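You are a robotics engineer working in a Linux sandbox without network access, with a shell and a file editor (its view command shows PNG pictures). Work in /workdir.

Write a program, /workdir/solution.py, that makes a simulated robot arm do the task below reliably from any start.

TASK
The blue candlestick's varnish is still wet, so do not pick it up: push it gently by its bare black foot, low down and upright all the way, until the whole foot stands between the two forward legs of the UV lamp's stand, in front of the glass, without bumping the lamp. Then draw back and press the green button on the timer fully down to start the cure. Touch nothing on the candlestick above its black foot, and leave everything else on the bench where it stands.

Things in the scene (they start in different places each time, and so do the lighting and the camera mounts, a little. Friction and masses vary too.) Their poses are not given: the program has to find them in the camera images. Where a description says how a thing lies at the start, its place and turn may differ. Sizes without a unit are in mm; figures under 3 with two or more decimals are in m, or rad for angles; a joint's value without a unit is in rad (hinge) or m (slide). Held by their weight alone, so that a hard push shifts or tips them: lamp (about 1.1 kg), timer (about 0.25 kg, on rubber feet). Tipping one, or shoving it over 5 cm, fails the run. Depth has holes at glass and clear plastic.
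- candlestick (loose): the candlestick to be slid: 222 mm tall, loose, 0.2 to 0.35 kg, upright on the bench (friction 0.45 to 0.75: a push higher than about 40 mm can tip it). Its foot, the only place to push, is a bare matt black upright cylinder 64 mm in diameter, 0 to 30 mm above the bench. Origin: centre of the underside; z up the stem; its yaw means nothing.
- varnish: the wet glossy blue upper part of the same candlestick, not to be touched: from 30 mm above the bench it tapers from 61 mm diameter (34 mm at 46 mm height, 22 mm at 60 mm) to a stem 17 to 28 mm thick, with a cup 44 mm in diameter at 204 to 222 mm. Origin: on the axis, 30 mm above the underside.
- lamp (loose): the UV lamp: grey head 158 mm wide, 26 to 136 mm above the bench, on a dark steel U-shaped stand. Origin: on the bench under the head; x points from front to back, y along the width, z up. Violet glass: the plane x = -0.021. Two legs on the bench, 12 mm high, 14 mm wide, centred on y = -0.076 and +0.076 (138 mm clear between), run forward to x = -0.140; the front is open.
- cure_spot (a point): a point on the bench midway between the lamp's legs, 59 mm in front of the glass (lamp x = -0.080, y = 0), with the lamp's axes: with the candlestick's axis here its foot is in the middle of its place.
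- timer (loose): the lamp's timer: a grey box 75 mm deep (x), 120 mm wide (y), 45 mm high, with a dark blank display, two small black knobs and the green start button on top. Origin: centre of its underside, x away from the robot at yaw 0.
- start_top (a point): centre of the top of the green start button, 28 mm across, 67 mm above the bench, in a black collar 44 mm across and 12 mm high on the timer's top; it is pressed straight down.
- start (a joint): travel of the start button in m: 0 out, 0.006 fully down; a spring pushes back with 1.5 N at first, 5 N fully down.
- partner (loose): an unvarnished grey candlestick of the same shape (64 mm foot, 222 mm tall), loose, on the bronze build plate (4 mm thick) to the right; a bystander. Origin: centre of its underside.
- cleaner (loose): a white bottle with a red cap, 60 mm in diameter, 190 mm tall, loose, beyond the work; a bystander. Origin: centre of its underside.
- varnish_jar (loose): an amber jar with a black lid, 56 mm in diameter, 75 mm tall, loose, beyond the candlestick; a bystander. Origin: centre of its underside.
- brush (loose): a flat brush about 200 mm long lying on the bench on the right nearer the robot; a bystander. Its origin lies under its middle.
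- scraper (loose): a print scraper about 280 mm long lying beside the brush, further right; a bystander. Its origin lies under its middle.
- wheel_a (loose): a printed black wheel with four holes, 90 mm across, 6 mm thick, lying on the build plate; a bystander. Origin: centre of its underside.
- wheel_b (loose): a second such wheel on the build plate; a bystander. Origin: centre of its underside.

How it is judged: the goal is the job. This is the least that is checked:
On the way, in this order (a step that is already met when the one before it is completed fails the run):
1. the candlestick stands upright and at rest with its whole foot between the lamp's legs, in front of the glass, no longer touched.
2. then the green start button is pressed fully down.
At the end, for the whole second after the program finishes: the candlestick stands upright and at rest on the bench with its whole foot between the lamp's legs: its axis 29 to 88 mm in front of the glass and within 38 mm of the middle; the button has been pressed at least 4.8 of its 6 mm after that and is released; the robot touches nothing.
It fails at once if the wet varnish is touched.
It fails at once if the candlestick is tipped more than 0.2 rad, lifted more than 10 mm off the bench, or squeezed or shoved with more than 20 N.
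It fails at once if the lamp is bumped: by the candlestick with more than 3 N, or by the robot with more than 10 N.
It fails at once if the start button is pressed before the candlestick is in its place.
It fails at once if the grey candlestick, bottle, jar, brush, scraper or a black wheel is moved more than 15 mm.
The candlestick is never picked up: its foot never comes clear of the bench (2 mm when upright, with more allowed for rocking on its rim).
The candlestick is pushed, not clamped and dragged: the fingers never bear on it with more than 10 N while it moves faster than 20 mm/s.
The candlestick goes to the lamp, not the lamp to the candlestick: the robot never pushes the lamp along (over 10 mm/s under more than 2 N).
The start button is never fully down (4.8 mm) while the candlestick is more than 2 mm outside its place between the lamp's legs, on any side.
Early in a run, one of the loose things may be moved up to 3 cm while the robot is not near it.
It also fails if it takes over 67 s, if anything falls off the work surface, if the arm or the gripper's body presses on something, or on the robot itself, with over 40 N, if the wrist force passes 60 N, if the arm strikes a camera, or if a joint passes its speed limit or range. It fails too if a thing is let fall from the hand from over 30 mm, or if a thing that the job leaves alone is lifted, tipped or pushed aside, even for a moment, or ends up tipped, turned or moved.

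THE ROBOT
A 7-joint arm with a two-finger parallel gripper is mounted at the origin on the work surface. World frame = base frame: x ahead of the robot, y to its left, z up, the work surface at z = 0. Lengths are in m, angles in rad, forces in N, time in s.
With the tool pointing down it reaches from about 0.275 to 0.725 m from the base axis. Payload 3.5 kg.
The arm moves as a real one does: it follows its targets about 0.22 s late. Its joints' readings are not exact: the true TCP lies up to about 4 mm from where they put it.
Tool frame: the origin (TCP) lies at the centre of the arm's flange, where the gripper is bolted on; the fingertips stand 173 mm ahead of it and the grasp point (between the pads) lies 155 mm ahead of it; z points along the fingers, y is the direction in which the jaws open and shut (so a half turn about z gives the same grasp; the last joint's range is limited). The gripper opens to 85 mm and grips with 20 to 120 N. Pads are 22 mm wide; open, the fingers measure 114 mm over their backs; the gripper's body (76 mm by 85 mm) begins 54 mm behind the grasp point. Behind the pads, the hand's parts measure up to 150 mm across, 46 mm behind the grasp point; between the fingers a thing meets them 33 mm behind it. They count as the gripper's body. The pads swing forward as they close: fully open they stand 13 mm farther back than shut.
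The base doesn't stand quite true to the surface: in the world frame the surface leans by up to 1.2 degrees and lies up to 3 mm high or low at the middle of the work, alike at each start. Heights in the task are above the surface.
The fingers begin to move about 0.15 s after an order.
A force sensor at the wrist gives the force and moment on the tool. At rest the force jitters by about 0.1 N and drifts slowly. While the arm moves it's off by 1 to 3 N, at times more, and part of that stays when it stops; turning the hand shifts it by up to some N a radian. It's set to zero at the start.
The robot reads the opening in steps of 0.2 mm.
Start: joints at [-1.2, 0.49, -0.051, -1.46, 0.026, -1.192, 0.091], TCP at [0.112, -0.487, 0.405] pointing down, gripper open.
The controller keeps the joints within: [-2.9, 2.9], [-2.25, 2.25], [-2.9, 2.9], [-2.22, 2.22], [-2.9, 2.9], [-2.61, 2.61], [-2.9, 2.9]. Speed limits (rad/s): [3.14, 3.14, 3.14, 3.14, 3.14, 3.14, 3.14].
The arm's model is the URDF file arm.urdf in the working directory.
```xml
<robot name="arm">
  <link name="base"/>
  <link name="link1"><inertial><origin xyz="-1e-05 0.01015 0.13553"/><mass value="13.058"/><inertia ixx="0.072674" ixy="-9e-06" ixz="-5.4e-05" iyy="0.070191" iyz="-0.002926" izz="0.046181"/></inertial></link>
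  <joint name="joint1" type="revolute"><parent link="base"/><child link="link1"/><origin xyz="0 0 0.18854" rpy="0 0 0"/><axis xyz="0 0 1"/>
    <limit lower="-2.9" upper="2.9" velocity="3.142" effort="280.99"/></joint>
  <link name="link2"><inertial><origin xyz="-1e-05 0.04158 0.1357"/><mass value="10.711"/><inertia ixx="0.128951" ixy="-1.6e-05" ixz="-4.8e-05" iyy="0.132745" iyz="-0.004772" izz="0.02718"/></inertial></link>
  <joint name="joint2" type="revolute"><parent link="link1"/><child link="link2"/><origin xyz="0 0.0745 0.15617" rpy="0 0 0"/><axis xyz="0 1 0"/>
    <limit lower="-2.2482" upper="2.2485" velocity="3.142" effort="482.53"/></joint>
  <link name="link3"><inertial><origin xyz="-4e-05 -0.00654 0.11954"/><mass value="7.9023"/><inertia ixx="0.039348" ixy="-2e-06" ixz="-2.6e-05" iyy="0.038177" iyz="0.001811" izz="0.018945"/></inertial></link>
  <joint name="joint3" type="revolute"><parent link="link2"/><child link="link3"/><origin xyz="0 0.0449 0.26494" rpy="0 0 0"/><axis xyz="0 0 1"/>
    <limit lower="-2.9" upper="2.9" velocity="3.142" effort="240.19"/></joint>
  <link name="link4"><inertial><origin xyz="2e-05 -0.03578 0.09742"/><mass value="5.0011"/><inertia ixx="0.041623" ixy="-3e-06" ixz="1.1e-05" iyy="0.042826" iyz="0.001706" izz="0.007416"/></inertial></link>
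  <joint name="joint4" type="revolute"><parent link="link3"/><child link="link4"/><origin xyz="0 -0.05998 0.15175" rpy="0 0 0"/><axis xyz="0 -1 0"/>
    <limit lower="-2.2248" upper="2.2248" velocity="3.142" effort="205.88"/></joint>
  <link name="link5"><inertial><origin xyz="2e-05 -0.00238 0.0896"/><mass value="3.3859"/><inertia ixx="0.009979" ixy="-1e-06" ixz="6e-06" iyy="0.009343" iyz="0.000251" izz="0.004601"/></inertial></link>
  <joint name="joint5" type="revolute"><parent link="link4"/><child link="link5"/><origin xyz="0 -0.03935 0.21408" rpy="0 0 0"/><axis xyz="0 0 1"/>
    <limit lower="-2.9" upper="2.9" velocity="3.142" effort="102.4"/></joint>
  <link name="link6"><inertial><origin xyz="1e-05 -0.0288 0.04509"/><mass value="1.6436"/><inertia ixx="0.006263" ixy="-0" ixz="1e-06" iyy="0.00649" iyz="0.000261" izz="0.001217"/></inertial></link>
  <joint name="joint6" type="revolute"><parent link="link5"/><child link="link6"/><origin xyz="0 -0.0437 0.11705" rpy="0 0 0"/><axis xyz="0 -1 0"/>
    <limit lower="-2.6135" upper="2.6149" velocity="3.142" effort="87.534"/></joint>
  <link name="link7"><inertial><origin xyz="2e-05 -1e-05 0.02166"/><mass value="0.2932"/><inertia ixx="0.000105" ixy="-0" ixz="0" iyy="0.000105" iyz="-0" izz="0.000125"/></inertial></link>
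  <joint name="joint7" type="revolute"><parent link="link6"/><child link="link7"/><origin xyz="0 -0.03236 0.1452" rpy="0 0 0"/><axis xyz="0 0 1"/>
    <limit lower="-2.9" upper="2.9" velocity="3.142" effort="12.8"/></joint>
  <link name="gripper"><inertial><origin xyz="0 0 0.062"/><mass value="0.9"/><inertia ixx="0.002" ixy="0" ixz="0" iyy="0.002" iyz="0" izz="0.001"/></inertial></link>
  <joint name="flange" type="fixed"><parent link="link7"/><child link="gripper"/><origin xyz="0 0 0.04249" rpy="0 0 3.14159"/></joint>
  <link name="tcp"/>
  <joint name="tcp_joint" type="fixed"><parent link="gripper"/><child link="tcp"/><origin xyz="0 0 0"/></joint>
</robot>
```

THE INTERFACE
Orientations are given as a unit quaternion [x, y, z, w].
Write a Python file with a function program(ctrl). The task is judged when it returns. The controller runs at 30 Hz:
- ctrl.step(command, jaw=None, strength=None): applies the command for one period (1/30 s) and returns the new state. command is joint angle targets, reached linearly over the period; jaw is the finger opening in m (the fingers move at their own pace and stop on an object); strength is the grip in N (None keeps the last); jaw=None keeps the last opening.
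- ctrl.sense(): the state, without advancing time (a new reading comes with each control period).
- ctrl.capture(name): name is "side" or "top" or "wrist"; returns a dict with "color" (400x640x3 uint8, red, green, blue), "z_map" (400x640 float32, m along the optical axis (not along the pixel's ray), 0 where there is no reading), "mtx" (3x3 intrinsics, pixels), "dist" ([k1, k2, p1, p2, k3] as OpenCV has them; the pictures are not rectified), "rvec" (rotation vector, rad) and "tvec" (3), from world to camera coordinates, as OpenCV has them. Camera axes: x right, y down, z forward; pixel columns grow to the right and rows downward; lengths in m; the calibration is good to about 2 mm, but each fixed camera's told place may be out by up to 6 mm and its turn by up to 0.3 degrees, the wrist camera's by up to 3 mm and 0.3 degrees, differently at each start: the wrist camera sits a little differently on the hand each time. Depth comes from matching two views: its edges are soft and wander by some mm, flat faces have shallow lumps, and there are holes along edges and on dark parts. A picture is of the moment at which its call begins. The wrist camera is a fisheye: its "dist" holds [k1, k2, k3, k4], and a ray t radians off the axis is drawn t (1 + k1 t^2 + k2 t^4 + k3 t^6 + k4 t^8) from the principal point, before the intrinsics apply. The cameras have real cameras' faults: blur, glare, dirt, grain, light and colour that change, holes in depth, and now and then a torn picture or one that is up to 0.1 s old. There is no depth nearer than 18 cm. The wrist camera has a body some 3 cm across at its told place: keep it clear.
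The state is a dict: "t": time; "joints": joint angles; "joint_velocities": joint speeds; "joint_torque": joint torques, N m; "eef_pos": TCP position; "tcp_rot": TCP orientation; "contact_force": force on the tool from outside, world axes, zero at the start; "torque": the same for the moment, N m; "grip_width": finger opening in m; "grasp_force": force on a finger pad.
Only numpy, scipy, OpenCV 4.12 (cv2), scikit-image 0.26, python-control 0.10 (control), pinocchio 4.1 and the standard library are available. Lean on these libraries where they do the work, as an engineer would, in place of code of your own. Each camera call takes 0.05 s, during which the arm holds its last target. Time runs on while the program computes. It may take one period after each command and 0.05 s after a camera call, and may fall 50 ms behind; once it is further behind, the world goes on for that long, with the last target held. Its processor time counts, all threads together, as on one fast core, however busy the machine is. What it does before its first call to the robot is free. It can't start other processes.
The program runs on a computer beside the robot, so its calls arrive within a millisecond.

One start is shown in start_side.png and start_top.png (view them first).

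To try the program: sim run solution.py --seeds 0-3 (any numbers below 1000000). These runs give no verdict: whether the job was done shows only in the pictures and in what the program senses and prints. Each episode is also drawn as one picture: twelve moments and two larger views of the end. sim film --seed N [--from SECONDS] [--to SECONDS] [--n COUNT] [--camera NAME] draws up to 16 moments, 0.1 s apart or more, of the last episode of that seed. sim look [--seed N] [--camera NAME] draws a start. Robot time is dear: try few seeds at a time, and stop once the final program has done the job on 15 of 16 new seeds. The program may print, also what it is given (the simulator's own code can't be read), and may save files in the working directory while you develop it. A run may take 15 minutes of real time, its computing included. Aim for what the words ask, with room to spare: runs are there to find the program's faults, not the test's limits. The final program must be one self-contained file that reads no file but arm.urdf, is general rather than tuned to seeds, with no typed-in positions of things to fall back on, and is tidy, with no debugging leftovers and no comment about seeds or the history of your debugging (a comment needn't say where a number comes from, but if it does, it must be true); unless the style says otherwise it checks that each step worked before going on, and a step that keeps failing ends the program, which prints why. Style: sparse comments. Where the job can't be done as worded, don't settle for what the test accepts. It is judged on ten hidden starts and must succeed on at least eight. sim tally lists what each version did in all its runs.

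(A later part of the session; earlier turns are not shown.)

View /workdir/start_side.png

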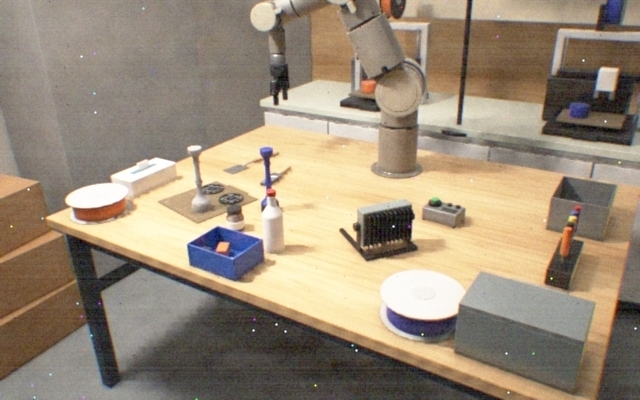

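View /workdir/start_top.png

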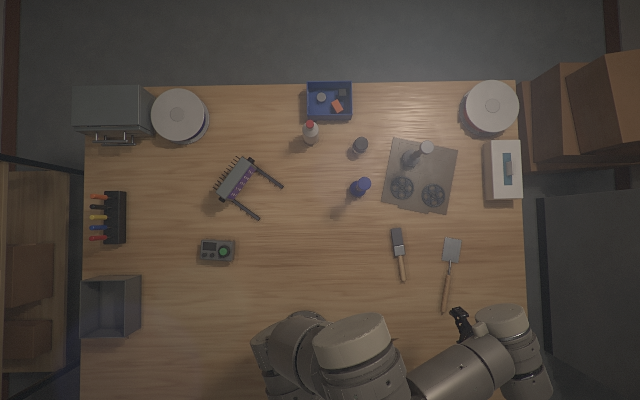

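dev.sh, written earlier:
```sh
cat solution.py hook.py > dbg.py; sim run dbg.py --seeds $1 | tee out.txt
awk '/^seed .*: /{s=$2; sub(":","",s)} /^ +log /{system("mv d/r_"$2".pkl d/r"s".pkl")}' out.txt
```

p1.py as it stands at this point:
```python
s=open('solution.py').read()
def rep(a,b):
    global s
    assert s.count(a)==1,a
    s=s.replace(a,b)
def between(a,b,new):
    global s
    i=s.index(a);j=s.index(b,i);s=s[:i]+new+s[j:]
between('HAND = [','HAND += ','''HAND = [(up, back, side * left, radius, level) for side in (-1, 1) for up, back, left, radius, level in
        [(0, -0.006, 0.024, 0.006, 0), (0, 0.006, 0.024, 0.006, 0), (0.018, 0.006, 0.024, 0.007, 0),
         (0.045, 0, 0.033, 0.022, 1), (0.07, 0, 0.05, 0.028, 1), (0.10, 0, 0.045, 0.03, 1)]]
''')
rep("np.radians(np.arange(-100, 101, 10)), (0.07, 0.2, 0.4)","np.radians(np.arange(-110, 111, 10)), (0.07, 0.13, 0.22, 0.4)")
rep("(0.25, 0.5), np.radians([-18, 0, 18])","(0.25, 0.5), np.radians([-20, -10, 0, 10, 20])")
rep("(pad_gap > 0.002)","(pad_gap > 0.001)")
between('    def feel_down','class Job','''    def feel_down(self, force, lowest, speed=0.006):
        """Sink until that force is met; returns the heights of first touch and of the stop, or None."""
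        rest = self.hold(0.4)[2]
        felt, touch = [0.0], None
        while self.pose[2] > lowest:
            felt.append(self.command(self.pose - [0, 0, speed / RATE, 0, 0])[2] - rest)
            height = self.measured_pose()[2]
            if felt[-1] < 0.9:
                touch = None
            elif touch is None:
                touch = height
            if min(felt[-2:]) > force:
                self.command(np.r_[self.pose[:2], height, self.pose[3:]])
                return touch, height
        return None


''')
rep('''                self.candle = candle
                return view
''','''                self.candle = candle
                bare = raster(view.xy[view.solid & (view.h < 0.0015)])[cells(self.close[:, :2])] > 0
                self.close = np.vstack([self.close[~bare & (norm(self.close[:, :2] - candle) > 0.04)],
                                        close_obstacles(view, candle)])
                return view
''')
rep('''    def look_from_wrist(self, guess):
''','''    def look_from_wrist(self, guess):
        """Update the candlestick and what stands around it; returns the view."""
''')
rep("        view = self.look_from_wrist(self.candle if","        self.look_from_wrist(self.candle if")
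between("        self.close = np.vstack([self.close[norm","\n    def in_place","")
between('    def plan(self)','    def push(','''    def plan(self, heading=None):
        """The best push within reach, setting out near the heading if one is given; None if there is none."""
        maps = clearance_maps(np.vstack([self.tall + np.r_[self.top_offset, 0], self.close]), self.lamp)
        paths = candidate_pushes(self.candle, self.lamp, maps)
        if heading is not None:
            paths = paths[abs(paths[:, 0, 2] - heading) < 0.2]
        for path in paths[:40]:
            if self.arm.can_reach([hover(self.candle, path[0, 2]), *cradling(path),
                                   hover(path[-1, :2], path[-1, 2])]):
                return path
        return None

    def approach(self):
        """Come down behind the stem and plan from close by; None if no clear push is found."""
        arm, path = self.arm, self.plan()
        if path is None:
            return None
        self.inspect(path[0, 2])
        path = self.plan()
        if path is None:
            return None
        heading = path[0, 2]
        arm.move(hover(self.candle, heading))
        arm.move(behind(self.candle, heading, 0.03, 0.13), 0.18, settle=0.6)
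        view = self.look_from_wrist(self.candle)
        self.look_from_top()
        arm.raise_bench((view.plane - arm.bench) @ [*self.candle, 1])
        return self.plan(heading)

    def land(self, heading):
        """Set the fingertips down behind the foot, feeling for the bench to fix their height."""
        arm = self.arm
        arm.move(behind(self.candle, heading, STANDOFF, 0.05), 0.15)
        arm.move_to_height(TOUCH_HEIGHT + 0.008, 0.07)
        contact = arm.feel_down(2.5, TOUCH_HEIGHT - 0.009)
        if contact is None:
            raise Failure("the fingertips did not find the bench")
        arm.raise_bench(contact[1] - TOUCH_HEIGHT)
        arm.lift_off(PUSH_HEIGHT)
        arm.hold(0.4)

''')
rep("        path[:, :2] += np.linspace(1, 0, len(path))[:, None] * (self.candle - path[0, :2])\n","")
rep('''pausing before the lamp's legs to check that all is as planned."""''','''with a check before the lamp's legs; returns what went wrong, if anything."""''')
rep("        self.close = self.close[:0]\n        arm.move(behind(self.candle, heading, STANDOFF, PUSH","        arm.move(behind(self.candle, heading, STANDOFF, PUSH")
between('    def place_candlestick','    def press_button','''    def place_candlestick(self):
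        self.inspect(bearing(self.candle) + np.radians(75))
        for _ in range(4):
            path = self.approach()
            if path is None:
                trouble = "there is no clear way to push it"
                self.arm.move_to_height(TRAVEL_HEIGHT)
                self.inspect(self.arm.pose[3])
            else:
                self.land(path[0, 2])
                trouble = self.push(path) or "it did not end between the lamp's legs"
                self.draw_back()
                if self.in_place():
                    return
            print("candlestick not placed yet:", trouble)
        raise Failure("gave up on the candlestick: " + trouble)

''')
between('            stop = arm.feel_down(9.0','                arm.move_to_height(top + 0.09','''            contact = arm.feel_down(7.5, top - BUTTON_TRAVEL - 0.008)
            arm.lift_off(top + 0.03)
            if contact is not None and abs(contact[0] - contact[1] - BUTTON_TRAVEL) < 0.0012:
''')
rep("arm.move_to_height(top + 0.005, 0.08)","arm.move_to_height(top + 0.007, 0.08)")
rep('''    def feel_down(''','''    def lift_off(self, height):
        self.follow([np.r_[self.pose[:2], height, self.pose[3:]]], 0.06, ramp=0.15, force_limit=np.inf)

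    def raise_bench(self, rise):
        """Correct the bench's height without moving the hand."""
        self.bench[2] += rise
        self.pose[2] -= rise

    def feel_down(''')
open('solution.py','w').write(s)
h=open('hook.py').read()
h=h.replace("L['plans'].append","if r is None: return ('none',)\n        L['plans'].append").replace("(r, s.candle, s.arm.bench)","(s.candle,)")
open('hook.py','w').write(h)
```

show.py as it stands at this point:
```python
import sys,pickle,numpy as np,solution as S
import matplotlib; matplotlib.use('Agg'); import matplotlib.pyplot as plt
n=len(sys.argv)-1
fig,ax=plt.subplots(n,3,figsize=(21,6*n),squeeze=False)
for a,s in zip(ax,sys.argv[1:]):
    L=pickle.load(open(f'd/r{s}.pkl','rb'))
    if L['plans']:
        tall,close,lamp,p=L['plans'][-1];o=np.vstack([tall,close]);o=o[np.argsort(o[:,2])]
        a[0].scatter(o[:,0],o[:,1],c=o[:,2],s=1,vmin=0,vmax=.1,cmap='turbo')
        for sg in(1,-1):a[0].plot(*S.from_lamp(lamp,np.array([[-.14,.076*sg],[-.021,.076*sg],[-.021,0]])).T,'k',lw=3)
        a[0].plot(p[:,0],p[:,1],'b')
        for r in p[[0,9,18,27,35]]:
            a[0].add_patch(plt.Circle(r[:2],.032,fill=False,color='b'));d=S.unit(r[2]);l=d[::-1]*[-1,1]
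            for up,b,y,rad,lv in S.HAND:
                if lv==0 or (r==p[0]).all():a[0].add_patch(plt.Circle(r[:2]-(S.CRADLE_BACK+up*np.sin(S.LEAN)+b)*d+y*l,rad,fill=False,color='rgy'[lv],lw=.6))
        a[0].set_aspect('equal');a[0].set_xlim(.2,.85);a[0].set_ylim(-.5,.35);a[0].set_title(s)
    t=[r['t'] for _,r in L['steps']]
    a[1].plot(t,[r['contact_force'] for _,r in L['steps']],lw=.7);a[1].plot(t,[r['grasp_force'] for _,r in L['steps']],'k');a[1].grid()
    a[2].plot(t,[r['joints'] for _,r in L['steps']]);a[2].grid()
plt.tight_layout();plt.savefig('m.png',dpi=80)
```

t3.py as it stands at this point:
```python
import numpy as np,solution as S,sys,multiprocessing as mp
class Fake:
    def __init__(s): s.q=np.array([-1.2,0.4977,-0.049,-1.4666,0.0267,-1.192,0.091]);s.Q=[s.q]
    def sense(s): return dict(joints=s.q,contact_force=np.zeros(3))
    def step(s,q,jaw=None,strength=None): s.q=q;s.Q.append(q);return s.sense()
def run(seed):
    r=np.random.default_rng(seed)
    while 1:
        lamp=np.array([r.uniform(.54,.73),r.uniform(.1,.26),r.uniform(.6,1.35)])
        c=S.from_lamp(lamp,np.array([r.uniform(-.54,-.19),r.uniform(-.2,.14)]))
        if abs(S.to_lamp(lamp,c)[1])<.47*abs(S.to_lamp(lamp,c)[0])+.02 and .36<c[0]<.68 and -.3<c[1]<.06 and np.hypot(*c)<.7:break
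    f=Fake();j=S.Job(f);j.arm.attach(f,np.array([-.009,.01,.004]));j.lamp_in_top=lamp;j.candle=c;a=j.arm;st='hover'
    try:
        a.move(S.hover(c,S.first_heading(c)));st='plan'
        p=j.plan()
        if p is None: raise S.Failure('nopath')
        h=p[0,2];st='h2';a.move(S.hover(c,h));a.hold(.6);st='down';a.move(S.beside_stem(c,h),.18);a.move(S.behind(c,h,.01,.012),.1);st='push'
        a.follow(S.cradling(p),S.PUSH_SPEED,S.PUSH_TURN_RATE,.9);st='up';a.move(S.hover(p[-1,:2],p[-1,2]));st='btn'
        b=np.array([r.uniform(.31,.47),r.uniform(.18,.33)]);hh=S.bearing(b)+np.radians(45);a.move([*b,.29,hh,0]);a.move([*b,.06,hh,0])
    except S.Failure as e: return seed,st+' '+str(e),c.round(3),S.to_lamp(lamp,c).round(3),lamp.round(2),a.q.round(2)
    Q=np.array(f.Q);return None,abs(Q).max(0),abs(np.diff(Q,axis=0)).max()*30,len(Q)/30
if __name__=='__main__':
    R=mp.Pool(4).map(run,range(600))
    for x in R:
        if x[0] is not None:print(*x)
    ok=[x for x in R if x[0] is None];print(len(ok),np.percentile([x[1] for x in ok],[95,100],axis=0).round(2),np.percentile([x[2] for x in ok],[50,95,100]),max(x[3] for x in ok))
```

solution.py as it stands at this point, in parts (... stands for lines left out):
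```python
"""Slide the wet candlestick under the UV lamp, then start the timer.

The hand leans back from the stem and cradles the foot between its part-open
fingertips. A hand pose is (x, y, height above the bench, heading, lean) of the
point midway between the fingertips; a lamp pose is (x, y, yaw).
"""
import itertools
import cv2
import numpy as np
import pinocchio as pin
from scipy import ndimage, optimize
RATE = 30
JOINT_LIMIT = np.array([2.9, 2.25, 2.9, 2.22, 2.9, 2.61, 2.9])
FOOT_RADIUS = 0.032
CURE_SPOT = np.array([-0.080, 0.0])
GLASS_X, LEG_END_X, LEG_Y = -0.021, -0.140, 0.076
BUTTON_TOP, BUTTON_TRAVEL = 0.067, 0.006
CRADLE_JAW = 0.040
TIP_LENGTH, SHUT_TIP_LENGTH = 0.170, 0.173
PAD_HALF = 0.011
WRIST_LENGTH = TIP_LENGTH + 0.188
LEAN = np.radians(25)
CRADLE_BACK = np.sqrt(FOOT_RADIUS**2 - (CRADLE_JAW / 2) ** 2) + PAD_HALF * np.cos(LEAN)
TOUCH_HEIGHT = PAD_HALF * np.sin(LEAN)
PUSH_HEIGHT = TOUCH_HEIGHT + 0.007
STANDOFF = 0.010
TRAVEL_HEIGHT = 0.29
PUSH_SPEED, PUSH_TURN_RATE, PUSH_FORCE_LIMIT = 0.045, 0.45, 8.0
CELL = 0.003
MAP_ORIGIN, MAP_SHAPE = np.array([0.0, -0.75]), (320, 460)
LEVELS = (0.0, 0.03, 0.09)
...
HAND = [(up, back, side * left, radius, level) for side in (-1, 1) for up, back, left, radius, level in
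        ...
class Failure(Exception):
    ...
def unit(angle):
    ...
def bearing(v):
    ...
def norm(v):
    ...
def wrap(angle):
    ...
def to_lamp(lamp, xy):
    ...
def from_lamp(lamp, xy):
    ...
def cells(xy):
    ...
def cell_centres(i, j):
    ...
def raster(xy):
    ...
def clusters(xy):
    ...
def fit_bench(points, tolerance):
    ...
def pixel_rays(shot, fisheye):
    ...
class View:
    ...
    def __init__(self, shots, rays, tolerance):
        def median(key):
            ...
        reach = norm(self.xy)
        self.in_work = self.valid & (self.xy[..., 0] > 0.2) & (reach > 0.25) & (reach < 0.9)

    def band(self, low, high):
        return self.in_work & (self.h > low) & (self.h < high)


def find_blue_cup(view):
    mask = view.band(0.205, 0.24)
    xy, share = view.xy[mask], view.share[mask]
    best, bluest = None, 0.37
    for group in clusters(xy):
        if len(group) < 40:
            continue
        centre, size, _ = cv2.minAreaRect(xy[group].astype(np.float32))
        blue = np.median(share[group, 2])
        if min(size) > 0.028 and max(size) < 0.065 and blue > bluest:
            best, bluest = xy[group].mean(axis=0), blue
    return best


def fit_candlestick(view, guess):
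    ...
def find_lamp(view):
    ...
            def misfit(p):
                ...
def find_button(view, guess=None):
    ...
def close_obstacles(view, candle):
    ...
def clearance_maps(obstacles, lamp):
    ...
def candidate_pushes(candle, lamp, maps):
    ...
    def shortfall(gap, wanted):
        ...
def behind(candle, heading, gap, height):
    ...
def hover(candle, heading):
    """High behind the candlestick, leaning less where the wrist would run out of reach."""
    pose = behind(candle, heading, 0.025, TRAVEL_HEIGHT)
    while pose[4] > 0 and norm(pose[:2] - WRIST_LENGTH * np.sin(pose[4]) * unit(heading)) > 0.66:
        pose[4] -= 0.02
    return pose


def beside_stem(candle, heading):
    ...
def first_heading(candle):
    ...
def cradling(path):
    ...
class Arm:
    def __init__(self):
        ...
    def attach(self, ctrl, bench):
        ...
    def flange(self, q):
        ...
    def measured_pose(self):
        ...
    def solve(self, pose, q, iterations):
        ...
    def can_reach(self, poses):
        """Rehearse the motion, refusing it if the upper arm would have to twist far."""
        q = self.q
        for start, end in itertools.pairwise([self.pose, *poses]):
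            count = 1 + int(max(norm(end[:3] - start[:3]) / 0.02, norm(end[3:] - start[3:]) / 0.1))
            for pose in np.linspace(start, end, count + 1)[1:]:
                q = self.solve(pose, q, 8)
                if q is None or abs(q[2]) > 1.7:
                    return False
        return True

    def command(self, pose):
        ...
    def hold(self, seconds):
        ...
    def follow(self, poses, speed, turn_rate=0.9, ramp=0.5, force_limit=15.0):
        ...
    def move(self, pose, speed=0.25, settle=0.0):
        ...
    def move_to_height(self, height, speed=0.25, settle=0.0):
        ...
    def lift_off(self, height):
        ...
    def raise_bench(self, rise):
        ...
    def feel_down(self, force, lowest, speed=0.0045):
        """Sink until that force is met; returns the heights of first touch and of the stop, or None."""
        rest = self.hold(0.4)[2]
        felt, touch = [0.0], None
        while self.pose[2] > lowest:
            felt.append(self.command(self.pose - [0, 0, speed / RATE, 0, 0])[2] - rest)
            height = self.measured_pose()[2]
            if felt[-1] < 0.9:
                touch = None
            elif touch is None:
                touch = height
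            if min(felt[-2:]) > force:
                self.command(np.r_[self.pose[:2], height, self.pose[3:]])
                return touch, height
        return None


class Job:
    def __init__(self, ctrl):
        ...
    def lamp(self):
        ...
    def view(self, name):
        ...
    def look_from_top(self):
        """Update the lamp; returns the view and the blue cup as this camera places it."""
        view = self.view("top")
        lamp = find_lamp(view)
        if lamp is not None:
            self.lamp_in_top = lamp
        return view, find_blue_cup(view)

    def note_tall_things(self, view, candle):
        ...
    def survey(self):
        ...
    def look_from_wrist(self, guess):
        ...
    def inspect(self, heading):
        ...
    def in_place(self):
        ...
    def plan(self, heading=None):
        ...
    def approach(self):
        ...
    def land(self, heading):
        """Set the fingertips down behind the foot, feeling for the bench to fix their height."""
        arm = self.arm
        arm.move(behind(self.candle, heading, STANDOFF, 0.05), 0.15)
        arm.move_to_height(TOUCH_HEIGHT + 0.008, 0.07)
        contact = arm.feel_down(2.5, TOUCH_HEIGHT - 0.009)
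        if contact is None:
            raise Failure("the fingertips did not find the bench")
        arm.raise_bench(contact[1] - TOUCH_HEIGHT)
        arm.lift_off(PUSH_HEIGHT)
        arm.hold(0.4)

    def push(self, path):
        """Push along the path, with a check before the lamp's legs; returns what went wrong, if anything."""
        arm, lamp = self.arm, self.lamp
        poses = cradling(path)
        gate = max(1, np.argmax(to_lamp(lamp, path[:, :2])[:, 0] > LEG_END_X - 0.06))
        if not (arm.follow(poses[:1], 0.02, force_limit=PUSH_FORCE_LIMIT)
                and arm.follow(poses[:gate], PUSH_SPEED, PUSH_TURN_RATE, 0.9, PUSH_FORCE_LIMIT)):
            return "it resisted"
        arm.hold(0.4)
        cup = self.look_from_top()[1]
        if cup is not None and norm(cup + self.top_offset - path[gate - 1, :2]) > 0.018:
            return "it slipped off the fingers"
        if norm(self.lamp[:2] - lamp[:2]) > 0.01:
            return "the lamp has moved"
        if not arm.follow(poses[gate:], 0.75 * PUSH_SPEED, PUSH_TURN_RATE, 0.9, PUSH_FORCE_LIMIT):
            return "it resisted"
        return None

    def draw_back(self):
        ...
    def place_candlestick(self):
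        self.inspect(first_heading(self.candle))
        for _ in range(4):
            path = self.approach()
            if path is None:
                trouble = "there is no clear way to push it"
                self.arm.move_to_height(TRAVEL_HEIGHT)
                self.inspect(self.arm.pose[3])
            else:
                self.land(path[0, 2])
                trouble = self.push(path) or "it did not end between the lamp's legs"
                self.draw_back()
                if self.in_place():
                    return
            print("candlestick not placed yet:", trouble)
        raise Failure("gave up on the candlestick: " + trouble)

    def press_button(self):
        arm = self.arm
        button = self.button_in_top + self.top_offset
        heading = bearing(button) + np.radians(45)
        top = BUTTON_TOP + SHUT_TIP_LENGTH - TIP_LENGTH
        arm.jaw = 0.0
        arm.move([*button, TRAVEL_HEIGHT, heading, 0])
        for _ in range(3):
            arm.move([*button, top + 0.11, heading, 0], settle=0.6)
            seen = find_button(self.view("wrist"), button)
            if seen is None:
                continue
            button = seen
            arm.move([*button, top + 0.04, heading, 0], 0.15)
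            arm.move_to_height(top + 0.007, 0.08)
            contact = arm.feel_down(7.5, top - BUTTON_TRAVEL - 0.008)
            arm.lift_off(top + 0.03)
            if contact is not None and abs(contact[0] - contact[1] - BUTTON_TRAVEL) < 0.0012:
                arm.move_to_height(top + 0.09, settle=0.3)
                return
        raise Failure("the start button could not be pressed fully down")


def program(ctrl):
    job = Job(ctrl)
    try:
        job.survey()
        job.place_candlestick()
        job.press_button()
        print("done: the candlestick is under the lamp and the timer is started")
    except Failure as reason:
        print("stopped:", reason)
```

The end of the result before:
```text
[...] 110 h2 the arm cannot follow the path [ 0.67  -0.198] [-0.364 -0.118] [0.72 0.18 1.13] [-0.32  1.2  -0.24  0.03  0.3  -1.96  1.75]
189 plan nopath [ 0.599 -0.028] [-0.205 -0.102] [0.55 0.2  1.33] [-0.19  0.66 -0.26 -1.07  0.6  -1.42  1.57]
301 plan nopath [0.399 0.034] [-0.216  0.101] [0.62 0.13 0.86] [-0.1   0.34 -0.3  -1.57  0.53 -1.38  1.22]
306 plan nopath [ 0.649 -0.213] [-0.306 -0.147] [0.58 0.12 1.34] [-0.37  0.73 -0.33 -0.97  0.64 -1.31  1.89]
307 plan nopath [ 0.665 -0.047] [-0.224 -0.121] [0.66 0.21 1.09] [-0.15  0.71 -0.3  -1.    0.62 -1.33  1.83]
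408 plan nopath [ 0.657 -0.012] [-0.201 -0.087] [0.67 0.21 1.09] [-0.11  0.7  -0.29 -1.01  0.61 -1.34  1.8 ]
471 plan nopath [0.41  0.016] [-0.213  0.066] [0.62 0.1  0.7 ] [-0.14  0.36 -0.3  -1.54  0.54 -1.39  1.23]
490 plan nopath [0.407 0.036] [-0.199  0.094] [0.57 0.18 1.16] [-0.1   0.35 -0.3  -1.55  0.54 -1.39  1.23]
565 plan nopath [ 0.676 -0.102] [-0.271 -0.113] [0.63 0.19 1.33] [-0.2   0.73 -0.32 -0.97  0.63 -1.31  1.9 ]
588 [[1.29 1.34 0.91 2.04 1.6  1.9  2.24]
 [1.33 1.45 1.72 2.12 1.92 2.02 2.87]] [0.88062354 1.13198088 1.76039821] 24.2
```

```bash
cd /workdir; cat > p3.py <<'E'
exec(open('p1.py').read().split("between('HAND = ['")[0])
rep("if q is None or abs(q[2]) > 1.7:","if q is None or abs(q[2]) > 1.7 or q[3] > -0.2:")
rep("refusing it if the upper arm would have to twist far.","refusing it if the upper arm would twist far or the elbow straighten.")
rep("unit(heading)) > 0.66:","unit(heading)) > 0.65:")
rep('''            if felt[-1] < 0.9:
''','''            if self.ctrl.sense()["grasp_force"] < 0.2:
''')
rep('''            if min(felt[-2:]) > force:
                self.command(np.r_[self.pose[:2], height, self.pose[3:]])
                return touch, height
''','''            if min(felt[-2:]) > (15.0 if touch is None else force):
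                self.command(np.r_[self.pose[:2], height, self.pose[3:]])
                return None if touch is None else (touch, height)
''')
rep('Sink until that force is met;','Sink until the pads meet that force;')
rep('''def find_blue_cup(view):
    mask = view.band(0.205, 0.24)
''','''def find_blue_cup(view, guess=None):
    mask = view.band(0.205, 0.24)
    if guess is not None:
        mask &= norm(view.xy - guess) < 0.1
''')
rep("        centre, size, _ = cv2.minAreaRect(xy[group].astype(np.float32))","        size = cv2.minAreaRect(xy[group].astype(np.float32))[1]")
rep("return view, find_blue_cup(view)","return view, find_blue_cup(view, self.candle)")
rep('''        arm.hold(0.4)
        cup = self.look_from_top()[1]
        if cup is not None and norm(cup + self.top_offset - path[gate - 1, :2]) > 0.018:''','''        arm.hold(0.4)
        self.candle = path[gate - 1, :2]
        cup = self.look_from_top()[1]
        if cup is not None and norm(cup + self.top_offset - self.candle) > 0.018:''')
rep('''                if self.in_place():
''','''                if self.in_place():
                    x, y = 1000 * (to_lamp(self.lamp, self.candle) - [GLASS_X, 0])
                    print(f"the candlestick stands {-x:.0f} mm in front of the glass, {abs(y):.0f} mm off the middle")
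''')
rep('''                arm.move_to_height(top + 0.09''','''                print(f"the button went down {1000 * (contact[0] - contact[1]):.1f} mm to its stop")
                arm.move_to_height(top + 0.09''')
rep('''        print("done: the candlestick is under the lamp and the timer is started")''','''        print("done")''')
rep("Slide the wet candlestick under the UV lamp","Slide the wet candlestick in front of the UV lamp")
open('solution.py','w').write(s)
E
python3 p3.py; python3 - <<'E'
import cv2,numpy as np
f=[l.split()[1] for l in open('/workdir/looks.txt')]
for s,x in enumerate(f,7):
    i=cv2.imread(x)[...,::-1].astype(np.float32)+1;sh=i/i.sum(-1,keepdims=True)
    b=cv2.medianBlur(np.ascontiguousarray(sh[155:255,275:390,2]),5);b=cv2.erode(b,np.ones((5,5)))
    g=cv2.blur(sh[...,1]-np.maximum(sh[...,0],sh[...,2]),(5,5))[210:275,185:265]
    print(s,b.max().round(2),g.max().round(3),end=' | ')
E
echo; bash dev.sh 11,23,32,5; python3 show.py 11 23 32 5
```

View /workdir/m.png

```text
7 0.47 0.156 | 8 0.45 0.157 | 9 0.47 0.056 | 10 0.46 0.134 | 11 0.4 0.024 | 12 0.47 0.158 | 13 0.45 0.059 | 14 0.43 0.154 | 15 0.45 0.142 | 16 0.44 0.15 | 17 0.47 0.136 | 18 0.45 0.154 | 19 0.45 0.143 | 20 0.47 0.115 | 21 0.45 0.138 | 22 0.47 0.152 | 23 0.43 0.142 | 24 0.46 0.114 | 25 0.45 0.129 | 26 0.5 0.103 | 27 0.47 0.122 | 28 0.46 0.135 | 29 0.44 0.131 | 30 0.47 0.131 | 31 0.45 0.124 | 32 0.41 0.053 | 33 0.46 0.127 | 34 0.43 0.13 | 35 0.46 0.136 | 36 0.45 0.116 | 
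seed 11: ran (40.07 s, 1.32 s of it while the program computed)
  peaks (forces smoothed over 0.04 s; joint_speed as a share of its limit): {'wrist_N': 13.55, 'joint_speed': 0.24}
  printed:
    4.2 inspect [ 0.4755 -0.0106] lamp [0.653  0.1408 0.6869] off [0.0089 0.0062] rel [-0.2333 -0.0045]
    4.3 plan [41. 39.]
    6.6 inspect [ 0.4778 -0.0108] lamp [0.6546 0.1438 0.7073] off [0.0114 0.0066] rel [-0.2349 -0.0026]
    6.8 plan [42. 41.]
    10.0 plan [41. 41.]
    14.7 feel_down (np.float64(0.005503062281397043), np.float64(0.00523773701073705)) [-0.0113  0.009   0.0046]
    15.4 land [ 0.4771 -0.0105]
    23.4 push None rel [-0.0791 -0.0003]
    28.1 inspect [0.5955 0.0946] lamp [0.6546 0.1424 0.7041] off [0.012  0.0059] rel [-0.0761  0.0018]
    the candlestick stands 55 mm in front of the glass, 2 mm off the middle
    36.9 feel_down (np.float64(0.07066129041491961), np.float64(0.06446000203762489)) [-0.0113  0.009   0.0052]
    the button went down 6.2 mm to its stop
    done
    log 21429248
seed 23: ran (45.71 s, 1.52 s of it while the program computed)
  peaks (forces smoothed over 0.04 s; joint_speed as a share of its limit): {'wrist_N': 13.8, 'joint_speed': 0.22}
  printed:
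    4.2 inspect [ 0.5227 -0.1025] lamp [0.5997 0.2707 0.7614] off [0.0021 0.0059] rel [-0.3132 -0.2171]
    4.3 plan [107.  44.]
    6.8 inspect [ 0.5227 -0.1026] lamp [0.592  0.2629 0.7544] off [0.0032 0.0047] rel [-0.3007 -0.2188]
    6.9 plan [118.  43.]
    10.4 plan [118.  44.]
    15.8 feel_down (np.float64(0.0022329517632009256), np.float64(0.0021527183447544885)) [-0.008   0.0094  0.0063]
    16.5 land [ 0.5225 -0.103 ]
    28.8 push None rel [-0.0795 -0.0004]
    33.6 inspect [0.5343 0.2095] lamp [0.5875 0.2689 0.7585] off [-0.0009  0.01  ] rel [-0.0794 -0.0065]
    the candlestick stands 58 mm in front of the glass, 7 mm off the middle
    42.5 feel_down (np.float64(0.07062419985068864), np.float64(0.06447580812209223)) [-0.008   0.0094  0.0038]
    the button went down 6.1 mm to its stop
    done
    log 21438555
seed 32: ran (39.83 s, 1.21 s of it while the program computed)
  peaks (forces smoothed over 0.04 s; joint_speed as a share of its limit): {'wrist_N': 13.95, 'joint_speed': 0.22}
  printed:
    4.5 inspect [0.4909 0.0465] lamp [0.596  0.2247 0.8724] off [0. 0.] rel [-0.204  -0.0341]
    4.6 plan [85. 50.]
    6.3 inspect [0.4912 0.0465] lamp [0.5997 0.2186 0.8869] off [ 0.0044 -0.0073] rel [-0.202  -0.0246]
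    6.4 plan [72. 51.]
    9.9 plan [72. 50.]
    14.6 feel_down (np.float64(0.005090381433723012), np.float64(0.0049687756516326445)) [-0.0081  0.0132  0.0035]
    15.3 land [0.4902 0.0468]
    22.7 push None rel [-0.0803  0.0007]
    27.4 inspect [0.5499 0.1549] lamp [0.5996 0.2149 0.8238] off [ 0.0025 -0.0071] rel [-0.0778 -0.0043]
    the candlestick stands 57 mm in front of the glass, 4 mm off the middle
    36.4 feel_down (np.float64(0.06944694595291828), np.float64(0.06328614006757804)) [-0.0081  0.0132  0.0038]
    the button went down 6.2 mm to its stop
    done
    log 21427353
seed 5: ran (46.6 s, 0.98 s of it while the program computed)
  peaks (forces smoothed over 0.04 s; joint_speed as a share of its limit): {'wrist_N': 14.31, 'joint_speed': 0.28}
  printed:
    3.9 inspect [ 0.6079 -0.2512] lamp [0.678  0.2007 0.898 ] off [0.0004 0.0004] rel [-0.3971 -0.2268]
    3.9 plan [27. 39.]
    5.6 inspect [ 0.6078 -0.2509] lamp [0.6788 0.2017 0.8979] off [0.0011 0.0013] rel [-0.3983 -0.2266]
    5.8 plan [17. 39.]
    9.1 plan [17. 39.]
    13.3 feel_down (np.float64(0.007177274117898544), np.float64(0.0069964796397997565)) [-0.0082  0.0108  0.002 ]
    14.0 land [ 0.6075 -0.2498]
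    29.4 push None rel [-0.0794 -0.0005]
    34.1 inspect [0.6283 0.1388] lamp [0.6773 0.2037 0.9037] off [0.0005 0.0033] rel [-0.0813 -0.0017]
    the candlestick stands 60 mm in front of the glass, 2 mm off the middle
    43.3 feel_down (np.float64(0.06958971865753313), np.float64(0.06342980857210305)) [-0.0082  0.0108  0.0044]
    the button went down 6.2 mm to its stop
    done
    log 21439113
seed 5 drawn, picture: /workdir/pics/film_15_5.png
seed 11 drawn, picture: /workdir/pics/film_15_11.png
seed 23 drawn, picture: /workdir/pics/film_15_23.png
seed 32 drawn, picture: /workdir/pics/film_15_32.png
4 run
```

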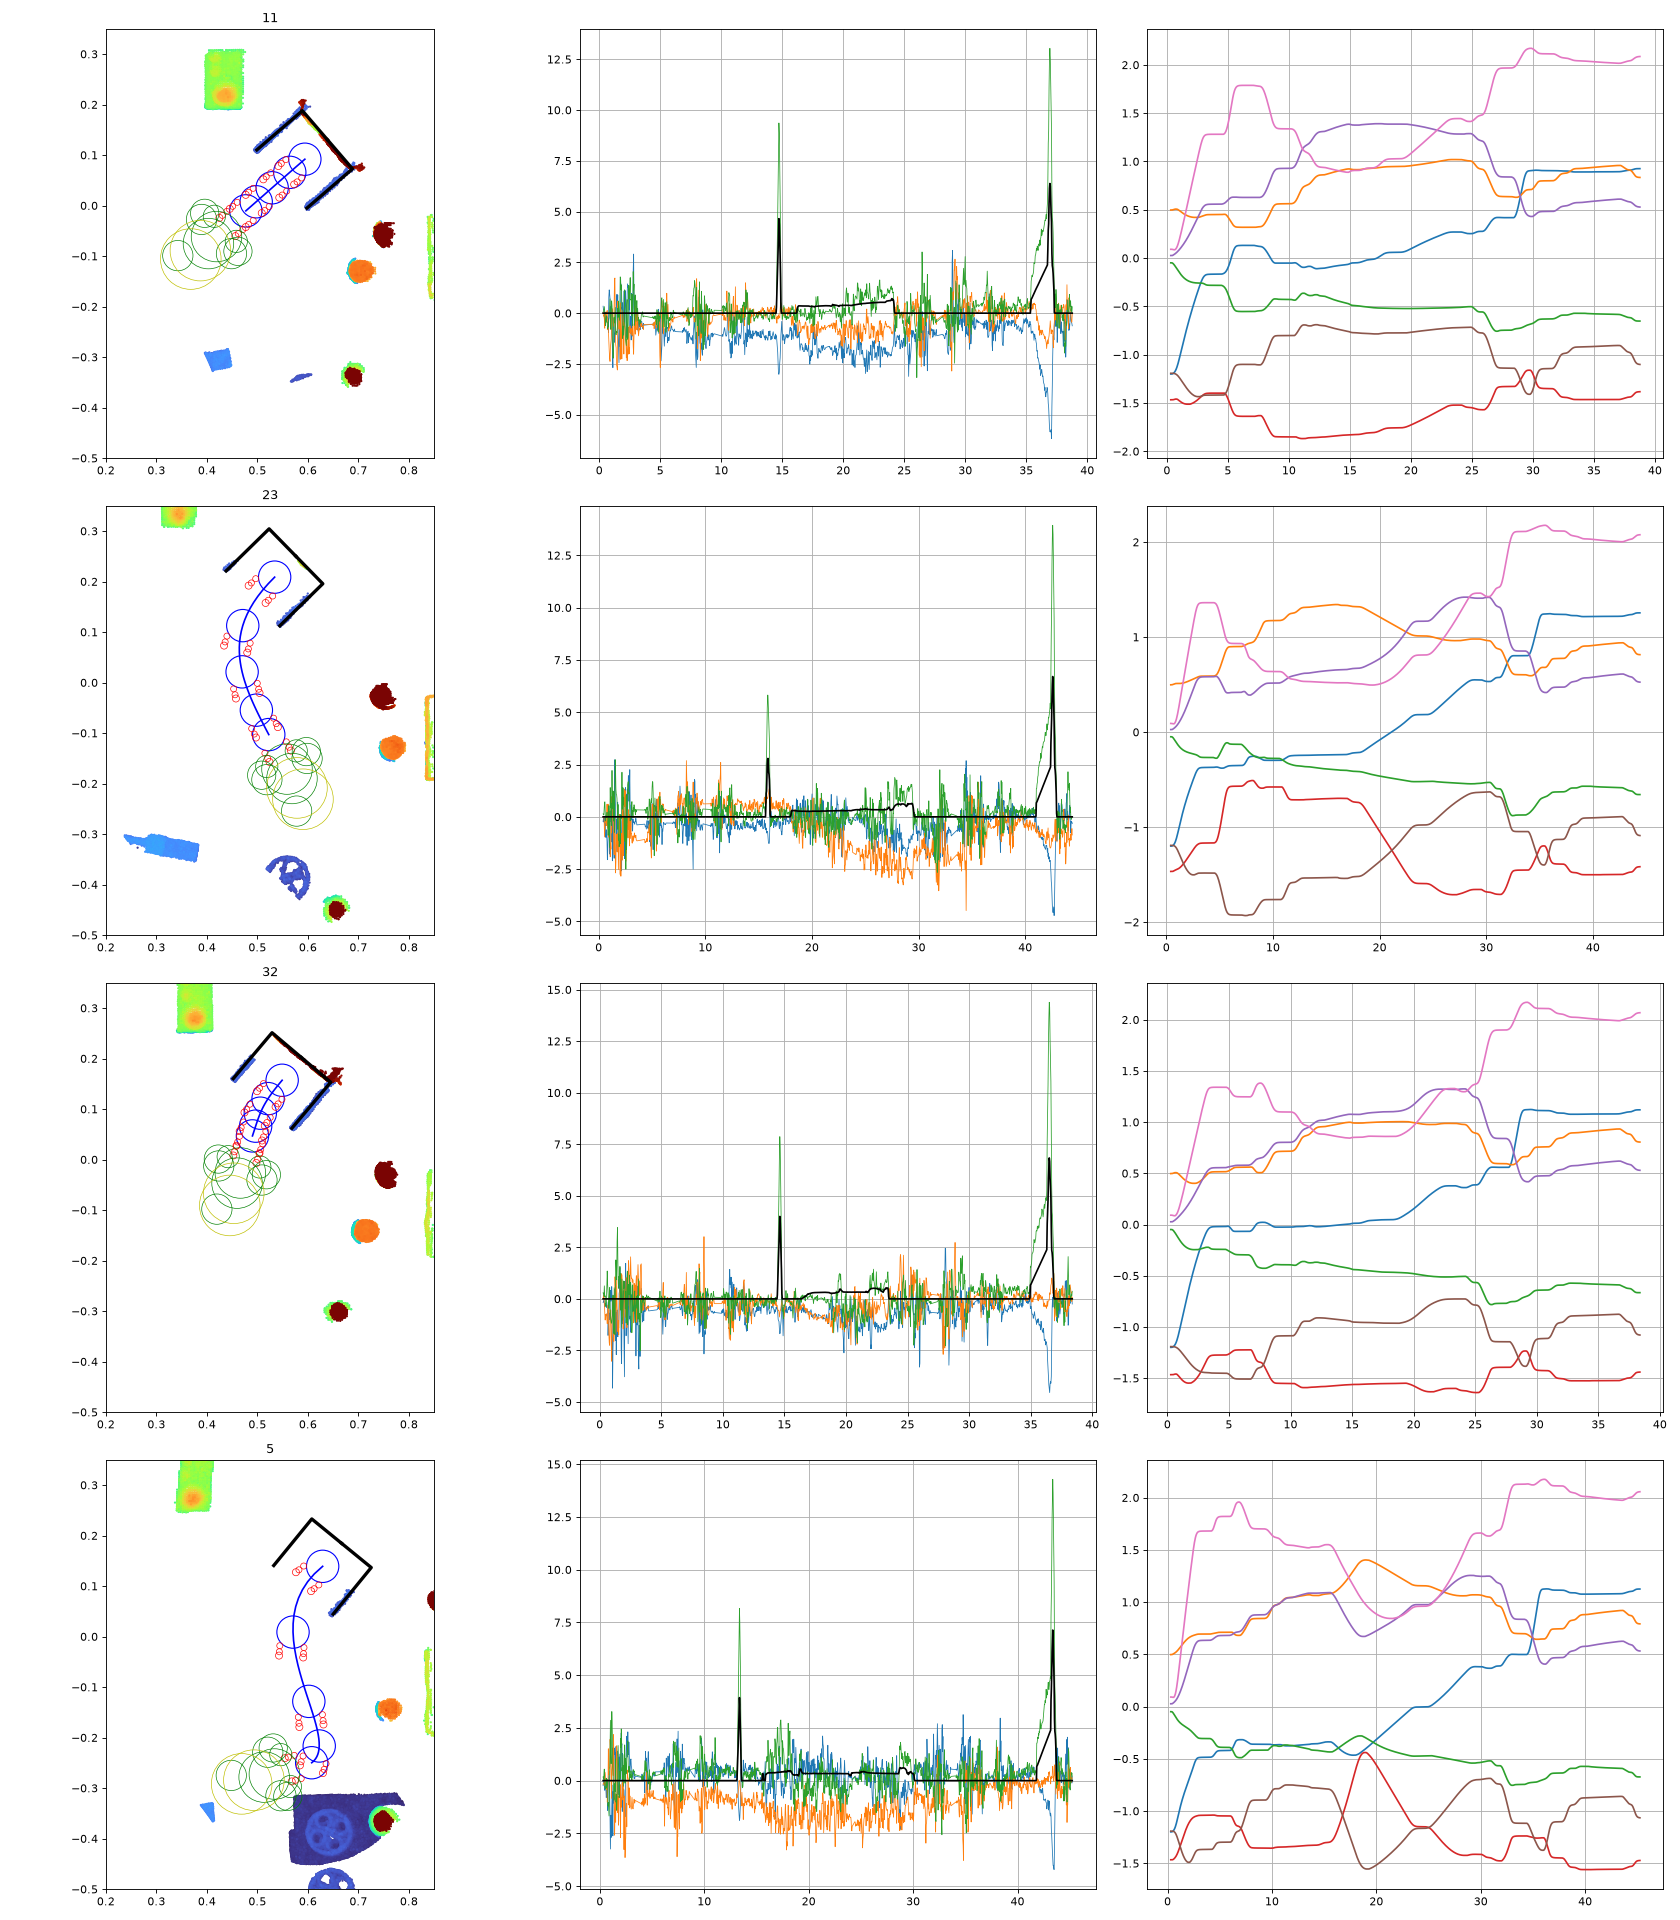

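```bash
cd /workdir; cat > t4.py <<'E'
import pickle,numpy as np,solution as S,cv2
for s in (4,5,11,14,15,23,30,32):
    L=pickle.load(open(f'd/r{s}.pkl','rb'));T=[c for t,n,c in L['shots'] if n=='top'];v=S.View(T[:3],S.pixel_rays(T[0],0),.006);b=S.find_button(v)
    m=v.band(.052,.082)&(S.norm(v.xy)<.75);n=S.norm(v.xy-b)<.04;o=[]
    for g in(v.share[...,1]-np.maximum(v.share[...,0],v.share[...,2]),v.share[...,1]-(v.share[...,0]+v.share[...,2])/2):
        sc=cv2.blur(np.where(m,g,0),(5,5));o+=[sc[n].max(),sc[~n].max()]
    m=v.band(.205,.24);print(s,np.round(o,3),[(len(g),np.median(v.share[m][g,2]).round(2)) for g in S.clusters(v.xy[m]) if len(g)>20])
E
python3 t4.py
sed -i 's/if abs(S.to_lamp(lamp,c)\[1\])<.47\*abs(S.to_lamp(lamp,c)\[0\])+.02 and .36<c\[0\]<.68/if .38<c[0]<.66/; s/r.uniform(-.2,.14)/r.uniform(-.25,.14)/;s/r.uniform(.6,1.35)/r.uniform(.65,1.3)/' t3.py; OMP_NUM_THREADS=1 OPENBLAS_NUM_THREADS=1 python3 t3.py
```

```text
4 [0.148 0.    0.15  0.001] [(90, np.float32(0.44)), (118, np.float32(0.32))]
5 [0.06  0.    0.074 0.   ] [(118, np.float32(0.49)), (118, np.float32(0.35))]
11 [0.023 0.    0.049 0.001] [(102, np.float32(0.39)), (113, np.float32(0.33))]
14 [0.154 0.001 0.162 0.007] [(102, np.float32(0.44)), (105, np.float32(0.33))]
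15 [0.146 0.    0.152 0.002] [(111, np.float32(0.45)), (100, np.float32(0.32))]
23 [0.142 0.    0.145 0.003] [(87, np.float32(0.43)), (112, np.float32(0.31))]
30 [0.131 0.    0.138 0.003] [(111, np.float32(0.47)), (117, np.float32(0.33))]
32 [0.053 0.    0.055 0.001] [(113, np.float32(0.41)), (125, np.float32(0.32))]
3 plan nopath [ 0.622 -0.255] [-0.336 -0.213] [0.56 0.14 1.17] [-0.45  0.73 -0.33 -0.99  0.64 -1.32  1.85]
44 plan nopath [ 0.588 -0.132] [-0.201 -0.187] [0.56 0.14 0.91] [-0.35  0.66 -0.28 -1.07  0.61 -1.42  1.57]
47 plan nopath [ 0.641 -0.269] [-0.36 -0.18] [0.6  0.13 1.21] [-0.43  0.75 -0.34 -0.95  0.64 -1.29  1.95]
60 plan nopath [0.397 0.049] [-0.193  0.087] [0.6  0.1  0.69] [-0.07  0.33 -0.3  -1.57  0.53 -1.38  1.22]
68 plan nopath [ 0.645 -0.251] [-0.326 -0.181] [0.67 0.12 0.99] [-0.41  0.75 -0.34 -0.96  0.64 -1.3   1.93]
73 plan nopath [ 0.622 -0.106] [-0.195 -0.164] [0.63 0.15 0.82] [-0.28  0.68 -0.29 -1.04  0.62 -1.38  1.68]
154 plan nopath [ 0.631 -0.085] [-0.226 -0.164] [0.56 0.18 1.22] [-0.24  0.69 -0.29 -1.03  0.62 -1.37  1.71]
162 plan nopath [ 0.649 -0.206] [-0.255 -0.248] [0.55 0.14 1.07] [-0.36  0.73 -0.33 -0.98  0.64 -1.31  1.88]
167 plan nopath [ 0.648 -0.092] [-0.218 -0.131] [0.61 0.16 1.17] [-0.23  0.7  -0.3  -1.01  0.62 -1.34  1.78]
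189 plan nopath [ 0.645 -0.195] [-0.25  -0.195] [0.63 0.12 0.95] [-0.35  0.73 -0.33 -0.98  0.64 -1.32  1.86]
212 plan nopath [ 0.647 -0.174] [-0.265 -0.182] [0.65 0.15 0.96] [-0.33  0.72 -0.32 -0.99  0.63 -1.32  1.84]
229 plan nopath [ 0.419 -0.019] [-0.211  0.119] [0.63 0.1  1.03] [-0.22  0.38 -0.31 -1.51  0.55 -1.39  1.23]
230 plan nopath [ 0.568 -0.03 ] [-0.192 -0.094] [0.54 0.18 1.24] [-0.21  0.64 -0.25 -1.1   0.59 -1.46  1.45]
284 plan nopath [ 0.646 -0.14 ] [-0.217 -0.11 ] [0.66 0.1  1.04] [-0.29  0.71 -0.31 -1.    0.63 -1.34  1.8 ]
301 plan nopath [0.405 0.027] [-0.216  0.095] [0.62 0.13 0.88] [-0.12  0.35 -0.3  -1.55  0.54 -1.39  1.22]
309 plan nopath [ 0.642 -0.245] [-0.324 -0.154] [0.58 0.11 1.29] [-0.41  0.74 -0.34 -0.97  0.64 -1.3   1.91]
347 plan nopath [0.548 0.008] [-0.198  0.112] [0.71 0.17 1.28] [-0.16  0.62 -0.24 -1.13  0.57 -1.48  1.38]
357 plan nopath [ 0.591 -0.137] [-0.191 -0.207] [0.59 0.14 0.74] [-0.36  0.67 -0.28 -1.06  0.62 -1.41  1.59]
372 plan nopath [ 0.599 -0.109] [-0.197 -0.129] [0.64 0.12 0.79] [-0.31  0.67 -0.28 -1.06  0.61 -1.41  1.6 ]
437 plan nopath [ 0.618 -0.071] [-0.216 -0.206] [0.59 0.23 0.92] [-0.23  0.67 -0.28 -1.05  0.61 -1.39  1.65]
453 plan nopath [ 0.625 -0.16 ] [-0.24  -0.234] [0.58 0.17 0.95] [-0.34  0.7  -0.31 -1.02  0.63 -1.36  1.74]
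473 plan nopath [ 0.616 -0.018] [-0.192 -0.127] [0.58 0.21 1.13] [-0.16  0.67 -0.27 -1.06  0.61 -1.39  1.63]
490 plan nopath [0.41  0.038] [-0.199  0.088] [0.57 0.18 1.14] [-0.09  0.36 -0.29 -1.54  0.54 -1.39  1.23]
517 plan nopath [ 0.651 -0.222] [-0.272 -0.246] [0.67 0.14 0.79] [-0.37  0.74 -0.34 -0.96  0.64 -1.3   1.92]
540 plan nopath [ 0.61  -0.066] [-0.19  -0.153] [0.54 0.17 1.17] [-0.23  0.67 -0.28 -1.06  0.61 -1.4   1.62]
541 plan nopath [ 0.636 -0.077] [-0.196 -0.126] [0.69 0.15 0.78] [-0.22  0.69 -0.29 -1.03  0.62 -1.36  1.73]
594 plan nopath [ 0.656 -0.18 ] [-0.262 -0.244] [0.59 0.17 1.  ] [-0.32  0.73 -0.33 -0.98  0.63 -1.31  1.88]
573 [[1.29 1.36 0.98 2.02 1.62 1.88 2.3 ]
 [1.32 1.45 1.72 2.14 1.89 2.07 2.87]] [0.86956091 1.10333835 1.59146858] 24.933333333333334
```

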